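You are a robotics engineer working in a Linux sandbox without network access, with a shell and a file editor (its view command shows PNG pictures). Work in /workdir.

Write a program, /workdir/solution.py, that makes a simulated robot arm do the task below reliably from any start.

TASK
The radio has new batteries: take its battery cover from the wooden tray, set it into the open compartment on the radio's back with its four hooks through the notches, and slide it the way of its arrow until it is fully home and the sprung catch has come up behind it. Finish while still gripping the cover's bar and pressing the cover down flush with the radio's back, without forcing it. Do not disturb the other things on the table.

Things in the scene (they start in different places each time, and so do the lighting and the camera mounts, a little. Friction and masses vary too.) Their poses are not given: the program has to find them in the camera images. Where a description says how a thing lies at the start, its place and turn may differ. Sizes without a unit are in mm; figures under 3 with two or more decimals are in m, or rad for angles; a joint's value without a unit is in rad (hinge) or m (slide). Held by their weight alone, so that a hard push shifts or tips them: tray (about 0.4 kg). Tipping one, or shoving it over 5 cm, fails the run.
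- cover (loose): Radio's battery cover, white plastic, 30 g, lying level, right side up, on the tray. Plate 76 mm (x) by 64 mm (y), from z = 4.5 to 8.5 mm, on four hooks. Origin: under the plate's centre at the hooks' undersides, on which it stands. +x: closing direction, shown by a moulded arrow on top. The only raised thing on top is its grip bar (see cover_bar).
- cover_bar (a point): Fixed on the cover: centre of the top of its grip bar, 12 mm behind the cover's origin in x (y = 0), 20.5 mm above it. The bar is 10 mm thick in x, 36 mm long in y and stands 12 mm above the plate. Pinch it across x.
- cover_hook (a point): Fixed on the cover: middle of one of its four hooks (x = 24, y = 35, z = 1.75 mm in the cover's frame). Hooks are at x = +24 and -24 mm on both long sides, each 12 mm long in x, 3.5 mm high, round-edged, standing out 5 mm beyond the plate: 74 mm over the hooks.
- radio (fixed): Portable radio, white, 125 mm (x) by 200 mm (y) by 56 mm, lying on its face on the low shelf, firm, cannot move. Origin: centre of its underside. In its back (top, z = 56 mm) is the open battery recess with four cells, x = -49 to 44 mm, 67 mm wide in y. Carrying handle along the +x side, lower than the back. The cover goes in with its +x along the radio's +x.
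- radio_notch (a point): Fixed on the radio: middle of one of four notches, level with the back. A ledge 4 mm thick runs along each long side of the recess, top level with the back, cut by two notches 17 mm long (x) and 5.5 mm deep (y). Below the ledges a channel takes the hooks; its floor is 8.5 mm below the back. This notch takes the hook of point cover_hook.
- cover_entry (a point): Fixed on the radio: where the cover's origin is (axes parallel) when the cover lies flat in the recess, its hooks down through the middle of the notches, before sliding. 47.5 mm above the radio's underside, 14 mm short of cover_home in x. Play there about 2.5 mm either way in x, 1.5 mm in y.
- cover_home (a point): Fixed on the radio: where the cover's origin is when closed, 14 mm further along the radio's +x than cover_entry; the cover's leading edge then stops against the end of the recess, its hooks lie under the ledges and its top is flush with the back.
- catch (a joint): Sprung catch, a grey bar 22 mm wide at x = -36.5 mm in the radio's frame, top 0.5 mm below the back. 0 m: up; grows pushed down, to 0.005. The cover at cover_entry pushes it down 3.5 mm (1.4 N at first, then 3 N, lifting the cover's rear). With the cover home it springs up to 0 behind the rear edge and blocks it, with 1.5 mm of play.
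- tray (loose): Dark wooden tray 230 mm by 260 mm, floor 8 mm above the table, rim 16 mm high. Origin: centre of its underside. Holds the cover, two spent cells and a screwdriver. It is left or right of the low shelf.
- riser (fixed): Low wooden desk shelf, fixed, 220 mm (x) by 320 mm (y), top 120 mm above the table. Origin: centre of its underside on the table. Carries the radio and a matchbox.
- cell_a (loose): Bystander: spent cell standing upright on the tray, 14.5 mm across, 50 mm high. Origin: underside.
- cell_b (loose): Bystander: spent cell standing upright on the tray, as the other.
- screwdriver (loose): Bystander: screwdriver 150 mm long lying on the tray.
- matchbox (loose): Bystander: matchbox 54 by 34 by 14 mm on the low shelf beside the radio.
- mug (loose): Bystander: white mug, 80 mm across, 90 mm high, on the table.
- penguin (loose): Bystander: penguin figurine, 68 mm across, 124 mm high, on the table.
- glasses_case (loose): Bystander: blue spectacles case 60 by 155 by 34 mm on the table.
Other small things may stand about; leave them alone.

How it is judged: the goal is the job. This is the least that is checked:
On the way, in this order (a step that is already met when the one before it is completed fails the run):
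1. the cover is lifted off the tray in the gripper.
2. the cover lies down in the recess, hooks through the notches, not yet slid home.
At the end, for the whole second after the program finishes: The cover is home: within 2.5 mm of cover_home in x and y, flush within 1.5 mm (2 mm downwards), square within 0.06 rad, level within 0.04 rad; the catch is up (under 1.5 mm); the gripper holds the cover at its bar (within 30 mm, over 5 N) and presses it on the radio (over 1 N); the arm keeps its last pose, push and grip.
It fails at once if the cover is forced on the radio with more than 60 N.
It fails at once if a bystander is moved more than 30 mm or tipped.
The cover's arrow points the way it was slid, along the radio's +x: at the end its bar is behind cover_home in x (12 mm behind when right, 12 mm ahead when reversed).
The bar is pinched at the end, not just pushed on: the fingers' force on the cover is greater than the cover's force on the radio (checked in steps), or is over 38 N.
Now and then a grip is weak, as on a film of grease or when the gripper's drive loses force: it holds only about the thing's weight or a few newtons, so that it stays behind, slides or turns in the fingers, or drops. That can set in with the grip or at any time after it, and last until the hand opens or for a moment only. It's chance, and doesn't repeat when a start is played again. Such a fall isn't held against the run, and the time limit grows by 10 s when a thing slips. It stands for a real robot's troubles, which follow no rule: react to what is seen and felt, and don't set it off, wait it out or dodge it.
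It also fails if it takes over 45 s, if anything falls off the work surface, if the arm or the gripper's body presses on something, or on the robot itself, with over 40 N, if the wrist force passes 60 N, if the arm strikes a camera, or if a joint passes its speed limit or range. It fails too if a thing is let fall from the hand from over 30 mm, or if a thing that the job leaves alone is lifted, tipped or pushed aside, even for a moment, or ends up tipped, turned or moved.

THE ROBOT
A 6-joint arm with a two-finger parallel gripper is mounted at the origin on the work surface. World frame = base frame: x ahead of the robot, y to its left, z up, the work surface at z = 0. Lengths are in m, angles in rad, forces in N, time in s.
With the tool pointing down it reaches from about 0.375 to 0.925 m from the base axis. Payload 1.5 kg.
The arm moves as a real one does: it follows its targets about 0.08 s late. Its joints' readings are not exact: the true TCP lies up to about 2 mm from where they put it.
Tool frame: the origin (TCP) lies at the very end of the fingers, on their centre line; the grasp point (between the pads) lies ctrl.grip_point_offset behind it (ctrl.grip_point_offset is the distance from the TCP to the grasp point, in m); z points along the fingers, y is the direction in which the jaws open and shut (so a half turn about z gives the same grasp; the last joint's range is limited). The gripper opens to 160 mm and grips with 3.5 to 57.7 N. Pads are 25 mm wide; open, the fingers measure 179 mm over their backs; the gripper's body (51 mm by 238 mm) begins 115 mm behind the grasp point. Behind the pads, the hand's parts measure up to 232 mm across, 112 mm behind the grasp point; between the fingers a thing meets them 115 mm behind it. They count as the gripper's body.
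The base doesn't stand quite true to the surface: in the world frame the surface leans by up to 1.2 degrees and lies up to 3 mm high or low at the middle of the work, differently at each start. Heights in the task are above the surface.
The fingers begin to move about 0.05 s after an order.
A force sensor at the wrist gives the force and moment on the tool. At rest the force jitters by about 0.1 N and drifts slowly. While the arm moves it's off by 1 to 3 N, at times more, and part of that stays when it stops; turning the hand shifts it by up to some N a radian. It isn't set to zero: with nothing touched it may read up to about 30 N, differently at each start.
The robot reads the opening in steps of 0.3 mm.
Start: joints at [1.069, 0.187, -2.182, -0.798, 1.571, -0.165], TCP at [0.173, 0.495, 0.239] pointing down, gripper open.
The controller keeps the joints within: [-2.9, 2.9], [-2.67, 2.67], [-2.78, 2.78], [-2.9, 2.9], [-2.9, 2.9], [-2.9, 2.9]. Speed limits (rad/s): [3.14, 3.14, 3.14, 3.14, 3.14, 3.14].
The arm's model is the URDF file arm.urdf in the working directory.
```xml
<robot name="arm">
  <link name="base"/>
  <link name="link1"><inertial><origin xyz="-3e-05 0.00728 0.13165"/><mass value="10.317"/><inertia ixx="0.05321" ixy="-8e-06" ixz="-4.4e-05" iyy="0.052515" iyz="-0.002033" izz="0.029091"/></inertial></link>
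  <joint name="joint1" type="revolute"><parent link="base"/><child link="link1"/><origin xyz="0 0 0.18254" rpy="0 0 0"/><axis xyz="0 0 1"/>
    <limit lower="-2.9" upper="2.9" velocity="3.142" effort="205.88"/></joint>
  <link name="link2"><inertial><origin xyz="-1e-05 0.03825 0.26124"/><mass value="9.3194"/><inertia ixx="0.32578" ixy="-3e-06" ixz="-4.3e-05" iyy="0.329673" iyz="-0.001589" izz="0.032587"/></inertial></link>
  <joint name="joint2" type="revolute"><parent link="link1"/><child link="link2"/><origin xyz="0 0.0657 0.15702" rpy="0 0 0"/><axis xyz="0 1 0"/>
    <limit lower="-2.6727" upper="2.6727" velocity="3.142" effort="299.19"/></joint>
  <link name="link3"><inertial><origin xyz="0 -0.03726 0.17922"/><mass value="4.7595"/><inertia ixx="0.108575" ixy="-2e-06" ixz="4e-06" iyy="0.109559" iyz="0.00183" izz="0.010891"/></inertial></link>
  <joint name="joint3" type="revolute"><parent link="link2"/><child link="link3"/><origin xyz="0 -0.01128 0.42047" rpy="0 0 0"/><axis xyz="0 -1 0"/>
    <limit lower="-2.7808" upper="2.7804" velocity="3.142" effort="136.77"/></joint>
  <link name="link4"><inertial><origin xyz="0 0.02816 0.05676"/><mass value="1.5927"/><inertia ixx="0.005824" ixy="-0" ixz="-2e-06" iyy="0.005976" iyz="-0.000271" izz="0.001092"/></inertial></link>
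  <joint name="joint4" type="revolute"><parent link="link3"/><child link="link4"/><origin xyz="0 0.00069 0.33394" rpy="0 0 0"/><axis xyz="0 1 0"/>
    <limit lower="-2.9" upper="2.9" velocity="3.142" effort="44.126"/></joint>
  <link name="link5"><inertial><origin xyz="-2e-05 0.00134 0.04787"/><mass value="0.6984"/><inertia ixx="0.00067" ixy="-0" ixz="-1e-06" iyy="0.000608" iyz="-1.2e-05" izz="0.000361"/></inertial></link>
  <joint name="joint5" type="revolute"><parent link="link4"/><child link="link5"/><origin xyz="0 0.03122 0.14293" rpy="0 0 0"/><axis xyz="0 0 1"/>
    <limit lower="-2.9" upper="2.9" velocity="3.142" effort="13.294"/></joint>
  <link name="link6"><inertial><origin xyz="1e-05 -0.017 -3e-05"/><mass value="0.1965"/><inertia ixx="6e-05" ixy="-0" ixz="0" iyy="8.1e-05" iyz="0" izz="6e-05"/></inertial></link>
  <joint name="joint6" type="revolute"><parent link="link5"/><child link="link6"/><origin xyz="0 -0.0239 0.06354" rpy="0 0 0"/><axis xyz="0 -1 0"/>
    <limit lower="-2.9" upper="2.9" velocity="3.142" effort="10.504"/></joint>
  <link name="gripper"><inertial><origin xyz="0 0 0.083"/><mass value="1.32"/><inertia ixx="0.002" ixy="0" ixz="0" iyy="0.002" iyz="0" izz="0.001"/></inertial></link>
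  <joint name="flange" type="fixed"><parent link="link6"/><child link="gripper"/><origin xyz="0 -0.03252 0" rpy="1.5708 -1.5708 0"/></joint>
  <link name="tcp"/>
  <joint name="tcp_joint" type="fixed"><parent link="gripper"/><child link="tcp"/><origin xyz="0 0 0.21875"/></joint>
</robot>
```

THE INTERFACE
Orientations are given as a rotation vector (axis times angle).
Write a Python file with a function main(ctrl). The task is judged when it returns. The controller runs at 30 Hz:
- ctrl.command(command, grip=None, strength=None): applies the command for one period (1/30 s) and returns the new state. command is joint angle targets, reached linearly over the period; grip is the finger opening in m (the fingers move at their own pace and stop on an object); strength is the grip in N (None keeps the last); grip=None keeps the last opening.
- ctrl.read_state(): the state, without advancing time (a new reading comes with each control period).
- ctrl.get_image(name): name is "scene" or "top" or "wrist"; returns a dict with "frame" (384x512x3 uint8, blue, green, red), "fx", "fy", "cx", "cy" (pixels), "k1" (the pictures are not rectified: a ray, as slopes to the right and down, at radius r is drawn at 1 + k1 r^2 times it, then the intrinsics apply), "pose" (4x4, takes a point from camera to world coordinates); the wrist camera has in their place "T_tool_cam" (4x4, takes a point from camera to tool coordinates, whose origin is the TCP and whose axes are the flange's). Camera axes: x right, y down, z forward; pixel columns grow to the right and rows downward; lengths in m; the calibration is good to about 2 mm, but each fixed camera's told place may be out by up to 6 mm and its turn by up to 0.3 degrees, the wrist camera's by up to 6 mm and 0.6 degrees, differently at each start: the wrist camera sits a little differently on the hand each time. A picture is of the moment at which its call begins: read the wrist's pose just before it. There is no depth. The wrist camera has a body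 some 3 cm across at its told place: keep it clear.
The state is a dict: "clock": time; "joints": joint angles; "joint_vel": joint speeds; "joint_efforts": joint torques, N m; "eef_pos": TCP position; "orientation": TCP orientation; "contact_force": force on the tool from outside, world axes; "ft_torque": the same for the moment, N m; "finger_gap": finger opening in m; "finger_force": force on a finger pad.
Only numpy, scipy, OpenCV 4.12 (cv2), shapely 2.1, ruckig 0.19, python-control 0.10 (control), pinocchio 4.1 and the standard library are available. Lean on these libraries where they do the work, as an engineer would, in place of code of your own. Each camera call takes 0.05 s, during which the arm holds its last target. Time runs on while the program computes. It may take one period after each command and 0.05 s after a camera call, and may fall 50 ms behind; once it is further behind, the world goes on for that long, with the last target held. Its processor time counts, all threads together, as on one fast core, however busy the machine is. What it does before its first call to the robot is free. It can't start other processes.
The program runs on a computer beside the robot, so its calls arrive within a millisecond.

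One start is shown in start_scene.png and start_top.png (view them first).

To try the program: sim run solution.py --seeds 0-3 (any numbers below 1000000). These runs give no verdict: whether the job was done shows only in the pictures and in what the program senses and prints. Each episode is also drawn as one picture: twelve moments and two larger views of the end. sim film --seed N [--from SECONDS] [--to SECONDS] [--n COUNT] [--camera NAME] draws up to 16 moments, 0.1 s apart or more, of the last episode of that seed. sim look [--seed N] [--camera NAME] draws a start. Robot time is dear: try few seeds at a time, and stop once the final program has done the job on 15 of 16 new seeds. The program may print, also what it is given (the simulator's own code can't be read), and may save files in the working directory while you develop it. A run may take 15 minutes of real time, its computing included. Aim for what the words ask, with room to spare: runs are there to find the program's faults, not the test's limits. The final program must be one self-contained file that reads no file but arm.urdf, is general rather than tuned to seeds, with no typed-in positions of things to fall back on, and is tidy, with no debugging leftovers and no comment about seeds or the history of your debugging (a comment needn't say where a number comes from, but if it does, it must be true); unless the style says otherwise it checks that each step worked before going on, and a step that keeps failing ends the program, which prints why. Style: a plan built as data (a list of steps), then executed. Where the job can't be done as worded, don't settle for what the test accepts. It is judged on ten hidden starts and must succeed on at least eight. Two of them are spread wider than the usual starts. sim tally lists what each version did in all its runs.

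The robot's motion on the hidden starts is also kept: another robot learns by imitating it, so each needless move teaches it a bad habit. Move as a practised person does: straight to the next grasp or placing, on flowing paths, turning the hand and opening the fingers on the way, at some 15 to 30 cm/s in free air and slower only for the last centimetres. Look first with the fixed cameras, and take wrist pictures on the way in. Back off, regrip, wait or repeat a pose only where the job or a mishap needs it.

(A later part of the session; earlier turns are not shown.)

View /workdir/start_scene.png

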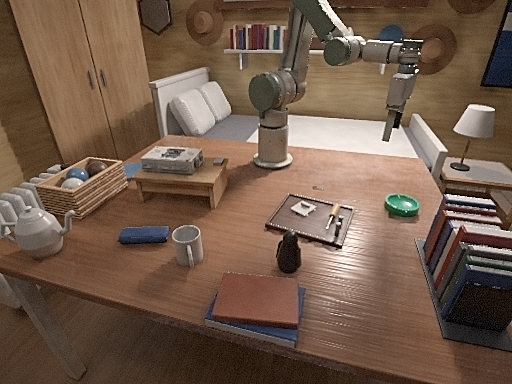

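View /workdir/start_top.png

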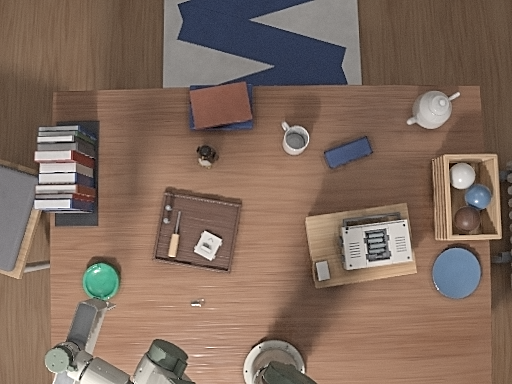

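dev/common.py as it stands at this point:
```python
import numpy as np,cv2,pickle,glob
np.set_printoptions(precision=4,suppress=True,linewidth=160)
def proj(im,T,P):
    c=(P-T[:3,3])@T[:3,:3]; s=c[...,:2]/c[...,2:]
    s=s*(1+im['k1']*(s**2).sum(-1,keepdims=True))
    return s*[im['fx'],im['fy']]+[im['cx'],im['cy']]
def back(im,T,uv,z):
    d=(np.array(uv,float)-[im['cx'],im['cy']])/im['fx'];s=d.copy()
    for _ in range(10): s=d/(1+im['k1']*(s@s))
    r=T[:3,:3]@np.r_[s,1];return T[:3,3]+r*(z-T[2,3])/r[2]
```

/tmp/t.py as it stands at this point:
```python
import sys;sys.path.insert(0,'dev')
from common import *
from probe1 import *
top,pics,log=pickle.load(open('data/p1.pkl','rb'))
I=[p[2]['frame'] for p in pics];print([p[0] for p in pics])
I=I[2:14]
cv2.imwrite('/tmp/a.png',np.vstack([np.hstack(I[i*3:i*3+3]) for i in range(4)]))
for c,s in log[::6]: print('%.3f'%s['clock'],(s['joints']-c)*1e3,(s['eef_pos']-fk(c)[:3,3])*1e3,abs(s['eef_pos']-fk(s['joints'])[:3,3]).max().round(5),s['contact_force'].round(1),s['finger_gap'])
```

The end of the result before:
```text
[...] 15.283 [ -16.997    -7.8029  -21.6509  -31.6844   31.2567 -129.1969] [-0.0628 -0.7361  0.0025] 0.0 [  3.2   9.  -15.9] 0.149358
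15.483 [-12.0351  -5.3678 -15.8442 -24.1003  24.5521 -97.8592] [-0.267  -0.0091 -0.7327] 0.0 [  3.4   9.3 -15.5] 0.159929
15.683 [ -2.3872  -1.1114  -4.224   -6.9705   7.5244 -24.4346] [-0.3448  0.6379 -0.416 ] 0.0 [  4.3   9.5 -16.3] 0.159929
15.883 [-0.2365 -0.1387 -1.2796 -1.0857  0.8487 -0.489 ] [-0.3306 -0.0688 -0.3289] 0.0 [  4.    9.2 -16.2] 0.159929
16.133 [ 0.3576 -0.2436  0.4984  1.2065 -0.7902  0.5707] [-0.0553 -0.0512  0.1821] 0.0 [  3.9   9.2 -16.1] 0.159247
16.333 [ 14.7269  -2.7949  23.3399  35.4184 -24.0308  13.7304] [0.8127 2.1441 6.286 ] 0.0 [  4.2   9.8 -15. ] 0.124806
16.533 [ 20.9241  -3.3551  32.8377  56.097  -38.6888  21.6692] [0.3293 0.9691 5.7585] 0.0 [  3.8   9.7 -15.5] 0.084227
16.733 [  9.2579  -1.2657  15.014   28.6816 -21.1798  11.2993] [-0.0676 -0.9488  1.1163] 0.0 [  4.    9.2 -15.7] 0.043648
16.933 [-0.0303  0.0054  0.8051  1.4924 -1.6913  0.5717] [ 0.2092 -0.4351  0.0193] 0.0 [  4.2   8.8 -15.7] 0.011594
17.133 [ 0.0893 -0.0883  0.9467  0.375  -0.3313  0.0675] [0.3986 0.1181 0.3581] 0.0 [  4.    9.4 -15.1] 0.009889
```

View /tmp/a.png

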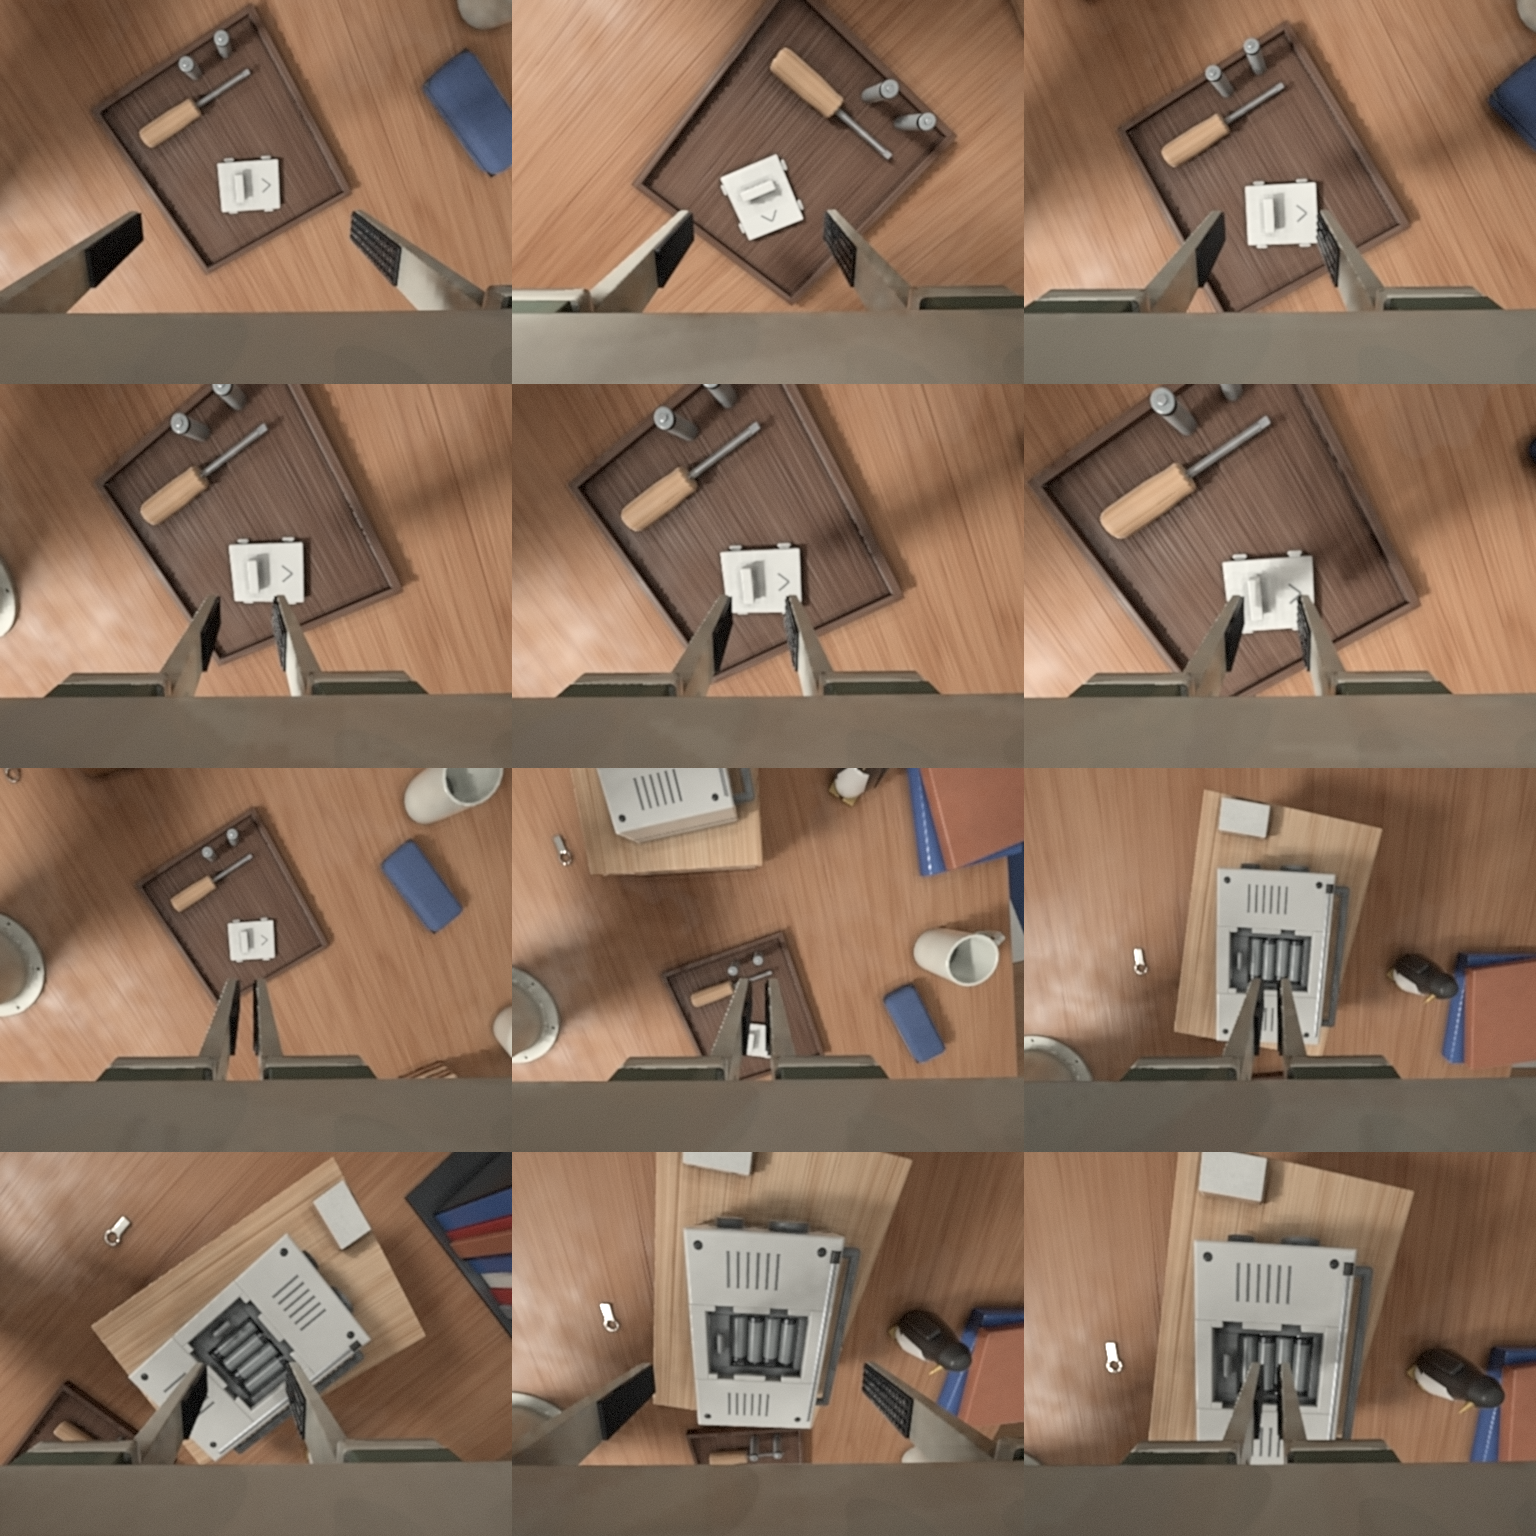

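```bash
cd /workdir; cat > /tmp/t.py <<'E'
import sys;sys.path.insert(0,'dev')
from common import *
top,pics,log=pickle.load(open('data/p1.pkl','rb'))
P={p[0]:p for p in pics}
z=lambda a,k:cv2.resize(a,None,fx=k,fy=k,interpolation=cv2.INTER_CUBIC)
cv2.imwrite('/tmp/a.png',z(P['r200'][2]['frame'][70:320,150:370],5))
cv2.imwrite('/tmp/b.png',np.hstack([z(P['c45'][2]['frame'][155:320,175:315],6),z(P['c100b'][2]['frame'][155:320,175:315],6)]))
for c,s in log[150:185]: print('%.3f'%s['clock'],(s['joints']-c)*1e3,s['joint_efforts'][5],s['ft_torque'])
E
python3 /tmp/t.py
```

View /tmp/a.png

View /tmp/b.png

```text
5.233 [ 0.5048 -8.4107  3.835  13.2582 -0.0314 64.9009] -0.013558699383829816 [ 0.3428 -0.2394 -0.0464]
5.267 [ 0.5016 -6.1764  3.444  10.7344 -0.0321 52.6222] 0.002082996671640068 [ 0.3421 -0.2216 -0.0528]
5.300 [ 0.5021 -4.0614  3.0629  8.3091 -0.0369 40.7503] 0.005314232114915107 [ 0.3476 -0.2228 -0.0531]
5.333 [ 0.506  -2.1661  2.7036  6.0455 -0.0328 29.7136] 0.014680504125409133 [ 0.3494 -0.2156 -0.049 ]
5.367 [ 0.5094 -0.5284  2.4078  4.0393 -0.0333 19.9478] 0.040061959218817965 [ 0.3402 -0.2159 -0.054 ]
5.400 [ 0.5168  0.7355  2.1707  2.3882 -0.041  14.6291] -0.08186637966967711 [ 0.3521 -0.2212 -0.0864]
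5.433 [ 0.5143  1.476   1.9669  1.2257 -0.0075 14.8817] -0.7705191310484678 [ 0.3503 -0.2349 -0.0551]
5.467 [ 0.5087  1.5802  1.7385  0.5769 -0.0613 14.8849] -1.0837603139603766 [ 0.3342 -0.2098 -0.0527]
5.500 [ 0.5621  1.3587  1.5453  0.1197 -0.0441 14.8807] -1.2490402804202114 [ 0.3361 -0.2087 -0.0568]
5.533 [ 0.61    1.3432  1.4618 -0.1544  0.0354 14.8845] -1.4608087783704813 [ 0.3504 -0.2418 -0.0571]
5.567 [ 0.526   1.4047  1.2749 -0.0767  0.0003 14.8778] -1.610889907435212 [ 0.3565 -0.23   -0.0567]
5.600 [ 0.3764  1.2872  0.9681 -0.0242 -0.0732 14.8761] -1.73999165001049 [ 0.3527 -0.2012 -0.0638]
5.633 [ 0.2946  1.0867  0.8206 -0.0902 -0.0351 14.8802] -1.8731070940594114 [ 0.3546 -0.2202 -0.0706]
5.667 [ 0.2545  0.8902  0.7294 -0.1336 -0.008  14.8795] -2.0230997541387032 [ 0.3516 -0.2149 -0.0565]
5.700 [ 0.1685  0.7066  0.6058 -0.1019 -0.0398 14.8721] -2.179263601313624 [ 0.3452 -0.214  -0.0519]
5.783 [ 0.0983  0.3883  0.3718 -0.1722 -0.067  14.6403] -2.481863083220643 [ 0.3386 -0.2198 -0.0597]
5.817 [ 0.2331  0.3606  0.1732 -0.6002 -0.3406 13.1146] -2.6161128924413575 [ 0.3365 -0.2159 -0.0571]
5.850 [ 0.5872  0.4798 -0.2277 -1.6568 -0.8802  9.1869] -2.718837900148603 [ 0.3535 -0.2237 -0.0588]
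5.883 [ 1.222   0.7279 -0.8898 -3.6353 -1.7962  1.9766] -2.795954299537902 [ 0.3498 -0.2134 -0.0577]
5.917 [ 2.0696  1.0732 -1.8739 -6.5429 -3.0232 -9.1865] -2.2632862902543556 [ 0.3569 -0.2245 -0.0557]
5.950 [  3.0853   1.4463  -3.16    -9.3732  -4.5355 -24.7951] -1.697145632620107 [ 0.3382 -0.2499 -0.0566]
5.983 [  4.2217   1.9287  -4.7637 -11.8511  -6.2667 -45.1864] -0.5967204758602018 [ 0.3553 -0.2119 -0.0618]
6.017 [  5.4708   2.5471  -6.2856 -14.3356  -8.1437 -64.9779] 0.6383439917446763 [ 0.3591 -0.2015 -0.0454]
6.050 [  6.6974   3.1486  -7.5079 -17.2311 -10.0301 -75.6187] 0.2873650100886047 [ 0.3649 -0.2173 -0.0714]
6.083 [  7.9011   3.6859  -8.5534 -20.4301 -12.0716 -86.7727] 0.3398131305048202 [ 0.3329 -0.2222 -0.0567]
6.117 [  9.0906   4.2244  -9.5093 -23.5656 -13.9964 -97.5577] 0.34968111868097224 [ 0.3108 -0.2379 -0.06  ]
6.150 [  10.2028    4.7441  -10.4319  -26.4537  -15.8355 -107.8594] 0.3601197716962455 [ 0.2993 -0.2348 -0.0685]
6.183 [  11.2121    5.1988  -11.302   -29.0774  -17.5994 -117.4077] 0.36970053188720514 [ 0.2777 -0.2468 -0.0696]
6.217 [  12.0916    5.6079  -12.0885  -31.4329  -19.1847 -126.0085] 0.372637185910196 [ 0.2567 -0.255  -0.0719]
6.250 [  12.8363    5.9508  -12.7638  -33.4652  -20.5596 -133.4658] 0.3433526927316221 [ 0.237  -0.2706 -0.0701]
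6.283 [  13.4163    6.2203  -13.3249  -35.1407  -21.7297 -139.649 ] 0.3360347949183317 [ 0.2054 -0.2714 -0.0888]
6.317 [  13.8395    6.4133  -13.7367  -36.4129  -22.6508 -144.4031] 0.31581528368071476 [ 0.1739 -0.2716 -0.0841]
6.350 [  14.0733    6.5223  -14.0089  -37.2805  -23.3092 -147.6613] 0.30391234909984716 [ 0.1393 -0.2835 -0.0877]
6.383 [  14.1457    6.5634  -14.1261  -37.7079  -23.6909 -149.3515] 0.2779850196994636 [ 0.1034 -0.2807 -0.0962]
6.417 [  14.0262    6.509   -14.0958  -37.6815  -23.794  -149.4447] 0.2757794942865449 [ 0.0648 -0.2796 -0.1144]
```

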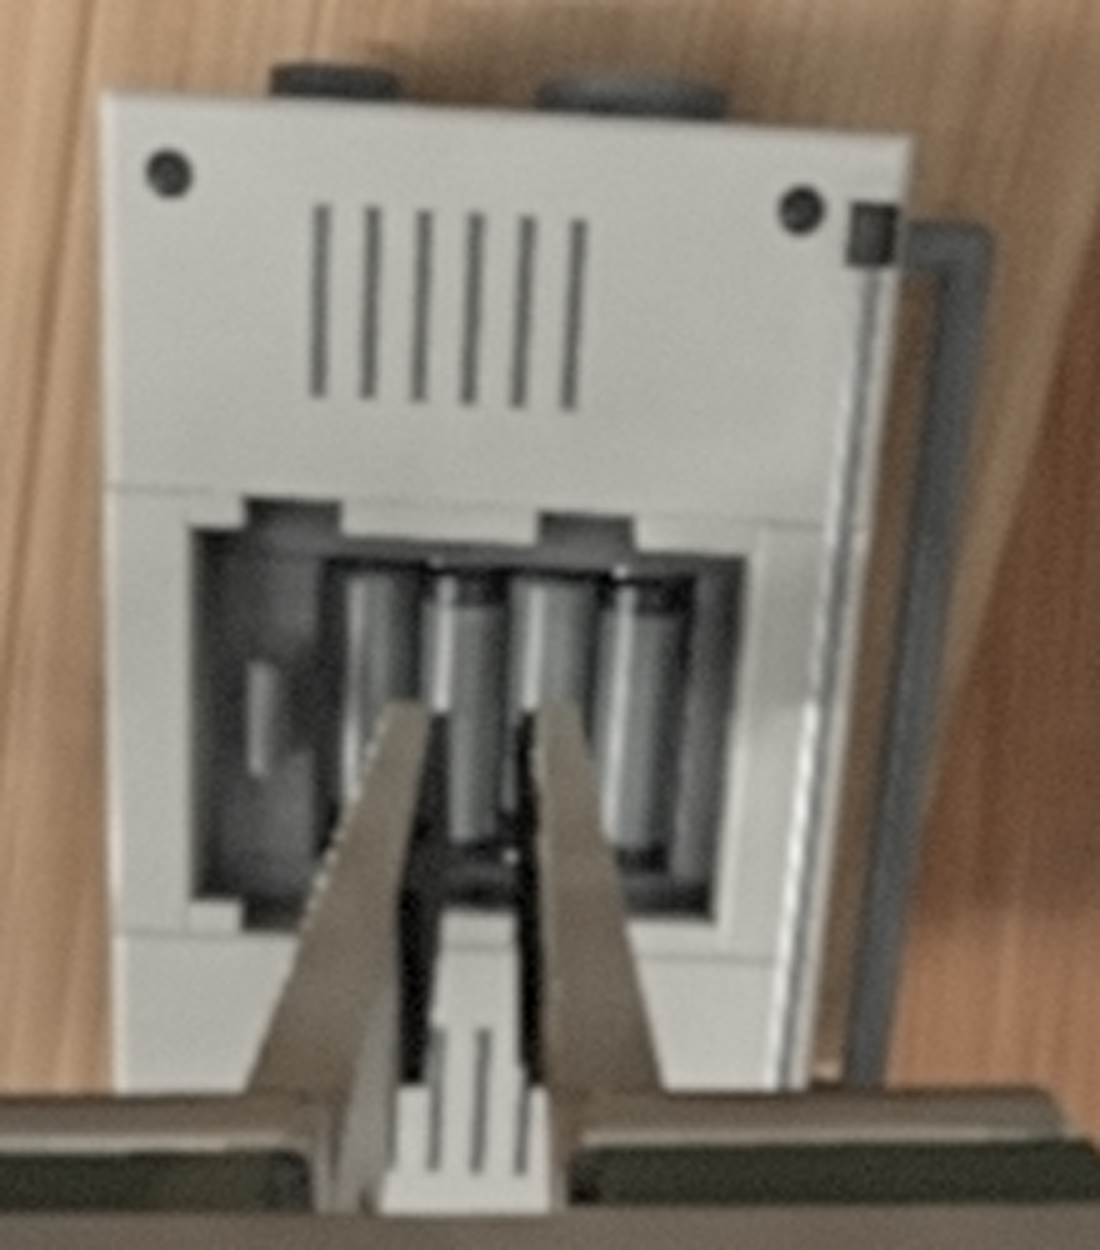

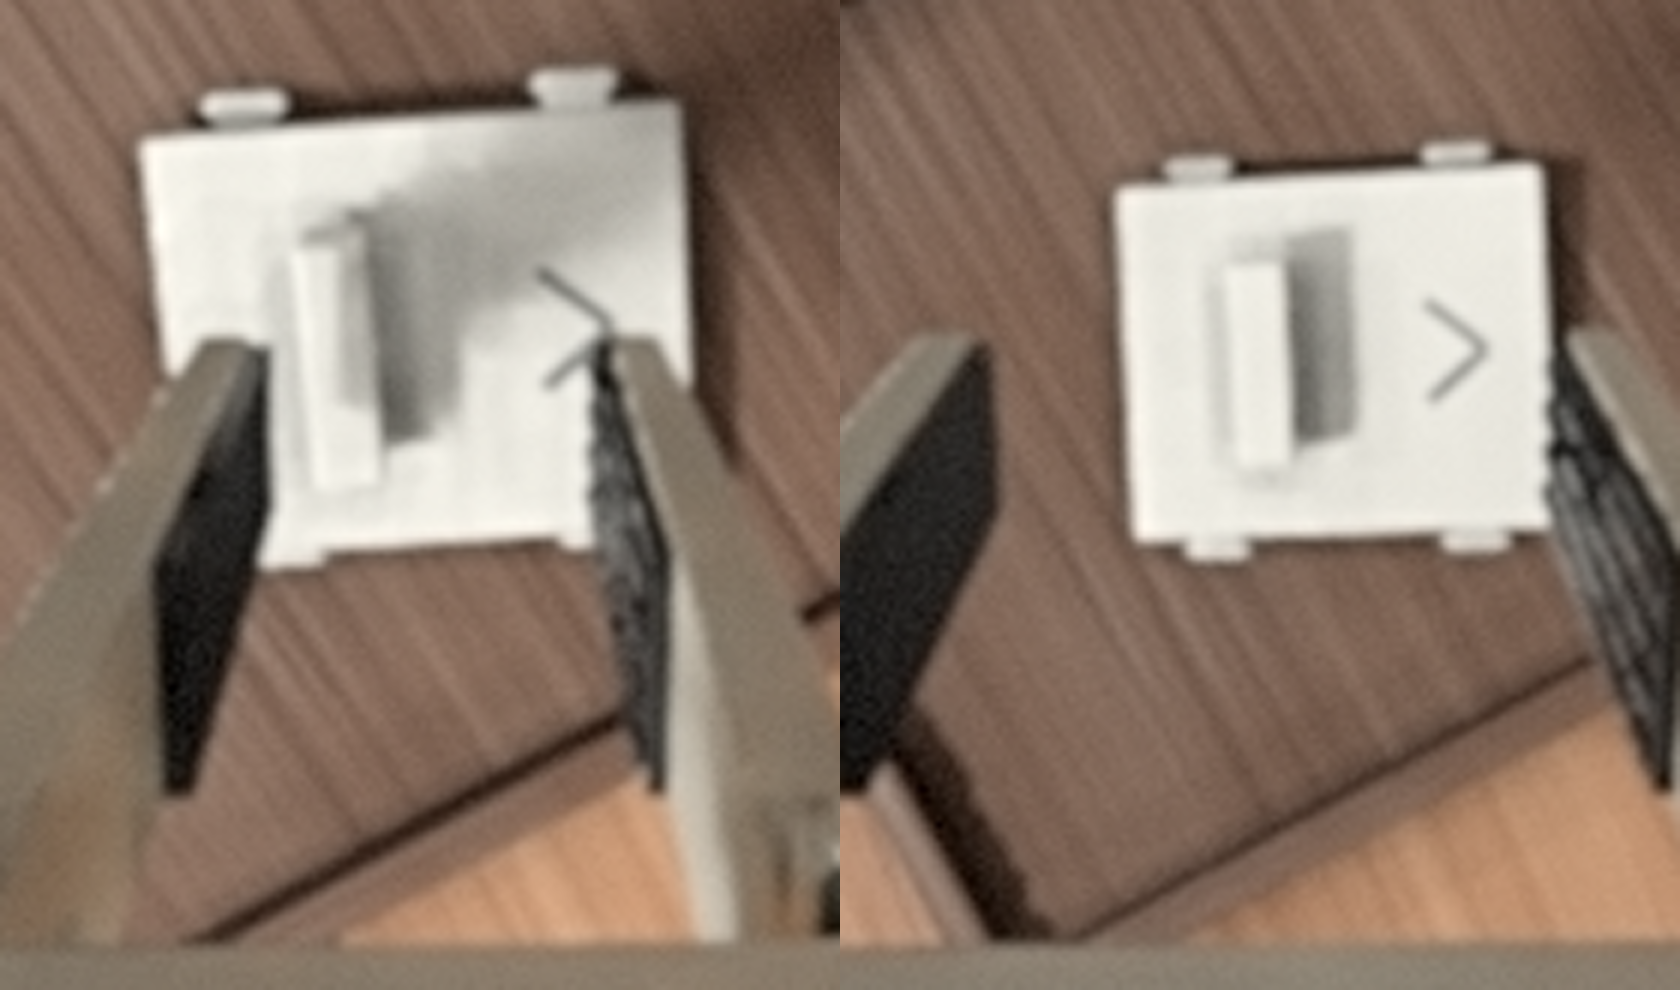

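```bash
cd /workdir; cat > dev/vis.py <<'E'
import numpy as np, cv2, pinocchio as pin
MM=1e-3
def inv(T): return np.linalg.inv(T)
def apply(T,P): return P@T[:3,:3].T+T[:3,3]
def nudge(T,d): return T@pin.exp6(np.asarray(d,float)).homogeneous
def frame(p,yaw=0):
    T=np.eye(4);T[:3,:3]=pin.exp3(np.array([0,0,yaw],float));T[:3,3]=p;return T
def tool_pose(s):
    T=np.eye(4);T[:3,:3]=pin.exp3(np.asarray(s['orientation']));T[:3,3]=s['eef_pos'];return T
def project(im,c):
    s=c[...,:2]/c[...,2:]
    s=s*(1+im['k1']*(s*s).sum(-1,keepdims=True))
    return s*[im['fx'],im['fy']]+[im['cx'],im['cy']]
def rectify(im,C,x,y,res):
    X,Y=np.meshgrid(np.arange(x[0],x[1],res),np.arange(y[0],y[1],res))
    uv=project(im,apply(C,np.dstack([X,Y,0*X]))).astype(np.float32)
    return cv2.remap(im['frame'],uv,None,cv2.INTER_CUBIC)
def seg(a,b,out,step=2.,trim=1.5):
    a,b=np.array(a,float),np.array(b,float);L=np.linalg.norm(b-a);t=(b-a)/L
    n=max(1,int((L-2*trim)/step)+1);u=L/2+(np.arange(n)-(n-1)/2)*step
    return np.hstack([(a+u[:,None]*t)*MM,np.tile(t,(n,1)),np.tile(out,(n,1))])
def poly(pts,z,**k):
    E=[]
    for a,b in zip(pts[:-1],pts[1:]):
        d=np.subtract(b,a);d=d/np.linalg.norm(d);E.append(seg((*a,z),(*b,z),(d[1],-d[0],0),**k))
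    return np.vstack(E)
def measure(im,F,C,E,reach,thr=4):
    c=apply(C,E[:,:3]);uv=project(im,c)
    t=project(im,c+1e-4*E[:,3:6]@C[:3,:3].T)-uv;t/=np.linalg.norm(t,axis=1,keepdims=True)
    o=project(im,c+1e-4*E[:,6:9]@C[:3,:3].T)-uv
    n=t[:,::-1]*[1,-1];n*=np.sign((n*o).sum(1,keepdims=True))
    k=np.arange(-reach-1,reach+1.1,.5)
    g=(uv[:,None]+k[None,:,None]*n[:,None])
    p=sum(cv2.remap(F,(g+a*t[:,None]).astype(np.float32),None,cv2.INTER_CUBIC) for a in(-1,0,1))/3
    d=p[:,:-2]-p[:,2:];k=k[1:-1]
    i=d[:,1:-1].argmax(1)+1;r=np.arange(len(d));a,b,cc=d[r,i-1],d[r,i],d[r,i+1]
    ok=(b>thr)&(b>=a)&(b>=cc)
    off=k[i]+.25*(a-cc)/np.minimum(a-2*b+cc,-1e-6)
    return uv,n,off,ok,b
E
cat > dev/cal1.py <<'E'
import sys;sys.path.insert(0,'dev')
from common import *
from vis import *
from scipy.optimize import least_squares
top,pics,log=pickle.load(open('data/p1.pkl','rb'))
P={p[0]:p for p in pics}
CE=np.vstack([poly([(-38,32),(-38,-32)],8.5),poly([(38,-32),(38,32)],8.5)]+[poly([(a*s,-32*s),(b*s,-32*s)],8.5) for s in(1,-1) for a,b in((-38,-31),(-17,17),(31,38))])
side=[(-49,33.5),(-40.5,33.5),(-40.5,39),(-23.5,39),(-23.5,33.5),(7.5,33.5),(7.5,39),(24.5,39),(24.5,33.5),(44,33.5)]
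RE=poly(side+[(x,-y) for x,y in side[::-1]]+side[:1],56)
RO=poly([(-62.5,-100),(62.5,-100),(62.5,100),(-62.5,100),(-62.5,-100)],56,step=4)
cam0=pics[0][2]['T_tool_cam']
def unp(x): return nudge(cam0,x[:6]),nudge(frame([.4475,-.1648,.008],-.42),x[6:12]),nudge(frame([.4634,.2855,.12],-.04),x[12:18])
x=np.zeros(20)
cv=['c160','c100a','c100b','c100c','c45mid','c45','up'];rv=['r280','r230a','r230b','r200']
def views(x):
    cam,c,r=unp(x)
    return [(t,inv(tool_pose(P[t][1])@cam)@(c if t in cv else r),CE if t in cv else RE) for t in cv+rv]
for reach in(14,12,10,8,6,4,3,2,2,2):
    obs=[]
    for t,C,E in views(x):
        im=P[t][2];uv,n,off,ok,b=measure(im,im['frame'][...,0].astype(np.float32),C,E,reach,15)
        obs.append((ok,n[ok],(uv+n*off[:,None])[ok]))
    def res(x,split=False):
        r=[((m-project(P[t][2],apply(C,E[ok,:3])))*n).sum(1)-x[18+(t in rv)] for (t,C,E),(ok,n,m) in zip(views(x),obs)]
        return r if split else np.r_[np.concatenate(r),x[:3]/.006,x[3:6]/.01,x[18:]*2,(x[[9,10,15,16]]/.02)]
    x=least_squares(res,x,loss='cauchy',f_scale=reach/6,x_scale=1e-3).x
print(x*1e3);print(*unp(x),sep='\n')
for (t,C,E),r in zip(views(x),res(x,True)):print(t,len(r),np.median(abs(r)))
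pickle.dump(unp(x),open('data/cal.pkl','wb'))
O=[]
for (t,C,E) in views(x):
    im=P[t][2];uv=project(im,apply(C,np.vstack([E,RO])[:,:3] if t in rv else E[:,:3]))
    a=cv2.resize(im['frame'],None,fx=3,fy=3,interpolation=cv2.INTER_CUBIC)
    for u in uv: cv2.circle(a,tuple(((u+.5)*3-.5).round().astype(int)),1,(0,0,255),-1)
    c=(project(im,C[:3,3]+C[:3,2]*(.056 if t in rv else 0))*3).astype(int);O.append(a[c[1]-200:c[1]+200,c[0]-200:c[0]+200])
O.append(O[0]*0)
cv2.imwrite('/tmp/a.png',np.vstack([np.hstack(O[i*4:i*4+4]) for i in range(3)]))
E
python3 dev/cal1.py
```

View /tmp/a.png

```text
[ -2.0226  -4.3951   2.062   -1.564    3.8836   0.4542   0.621    2.5905  -0.9461  19.269    1.7951  36.2267  -1.407    1.1013   4.1077  -0.3411   6.1953
 -14.756  854.3424 893.1424]
[[ 0.0006 -0.9769 -0.2137  0.0707]
 [ 1.     -0.0004  0.0047  0.0054]
 [-0.0047 -0.2137  0.9769 -0.1961]
 [ 0.      0.      0.      1.    ]]
[[ 0.9273  0.3744 -0.0059  0.4491]
 [-0.3744  0.9271 -0.0184 -0.1627]
 [-0.0014  0.0193  0.9998  0.0071]
 [ 0.      0.      0.      1.    ]]
[[ 0.9985  0.0547  0.0062  0.4621]
 [-0.0547  0.9985  0.      0.2867]
 [-0.0062 -0.0004  1.      0.1241]
 [ 0.      0.      0.      1.    ]]
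c160 106 0.06245342628263173
c100a 106 0.07335739603536379
c100b 106 0.0879854594716436
c100c 104 0.08503300088242344
c45mid 92 0.06545424772274294
c45 79 0.07452857293193882
up 106 0.07196214232936704
r280 149 0.12701171984475446
r230a 141 0.11439843643155267
r230b 168 0.1626822811446671
r200 143 0.13854106126312404
```

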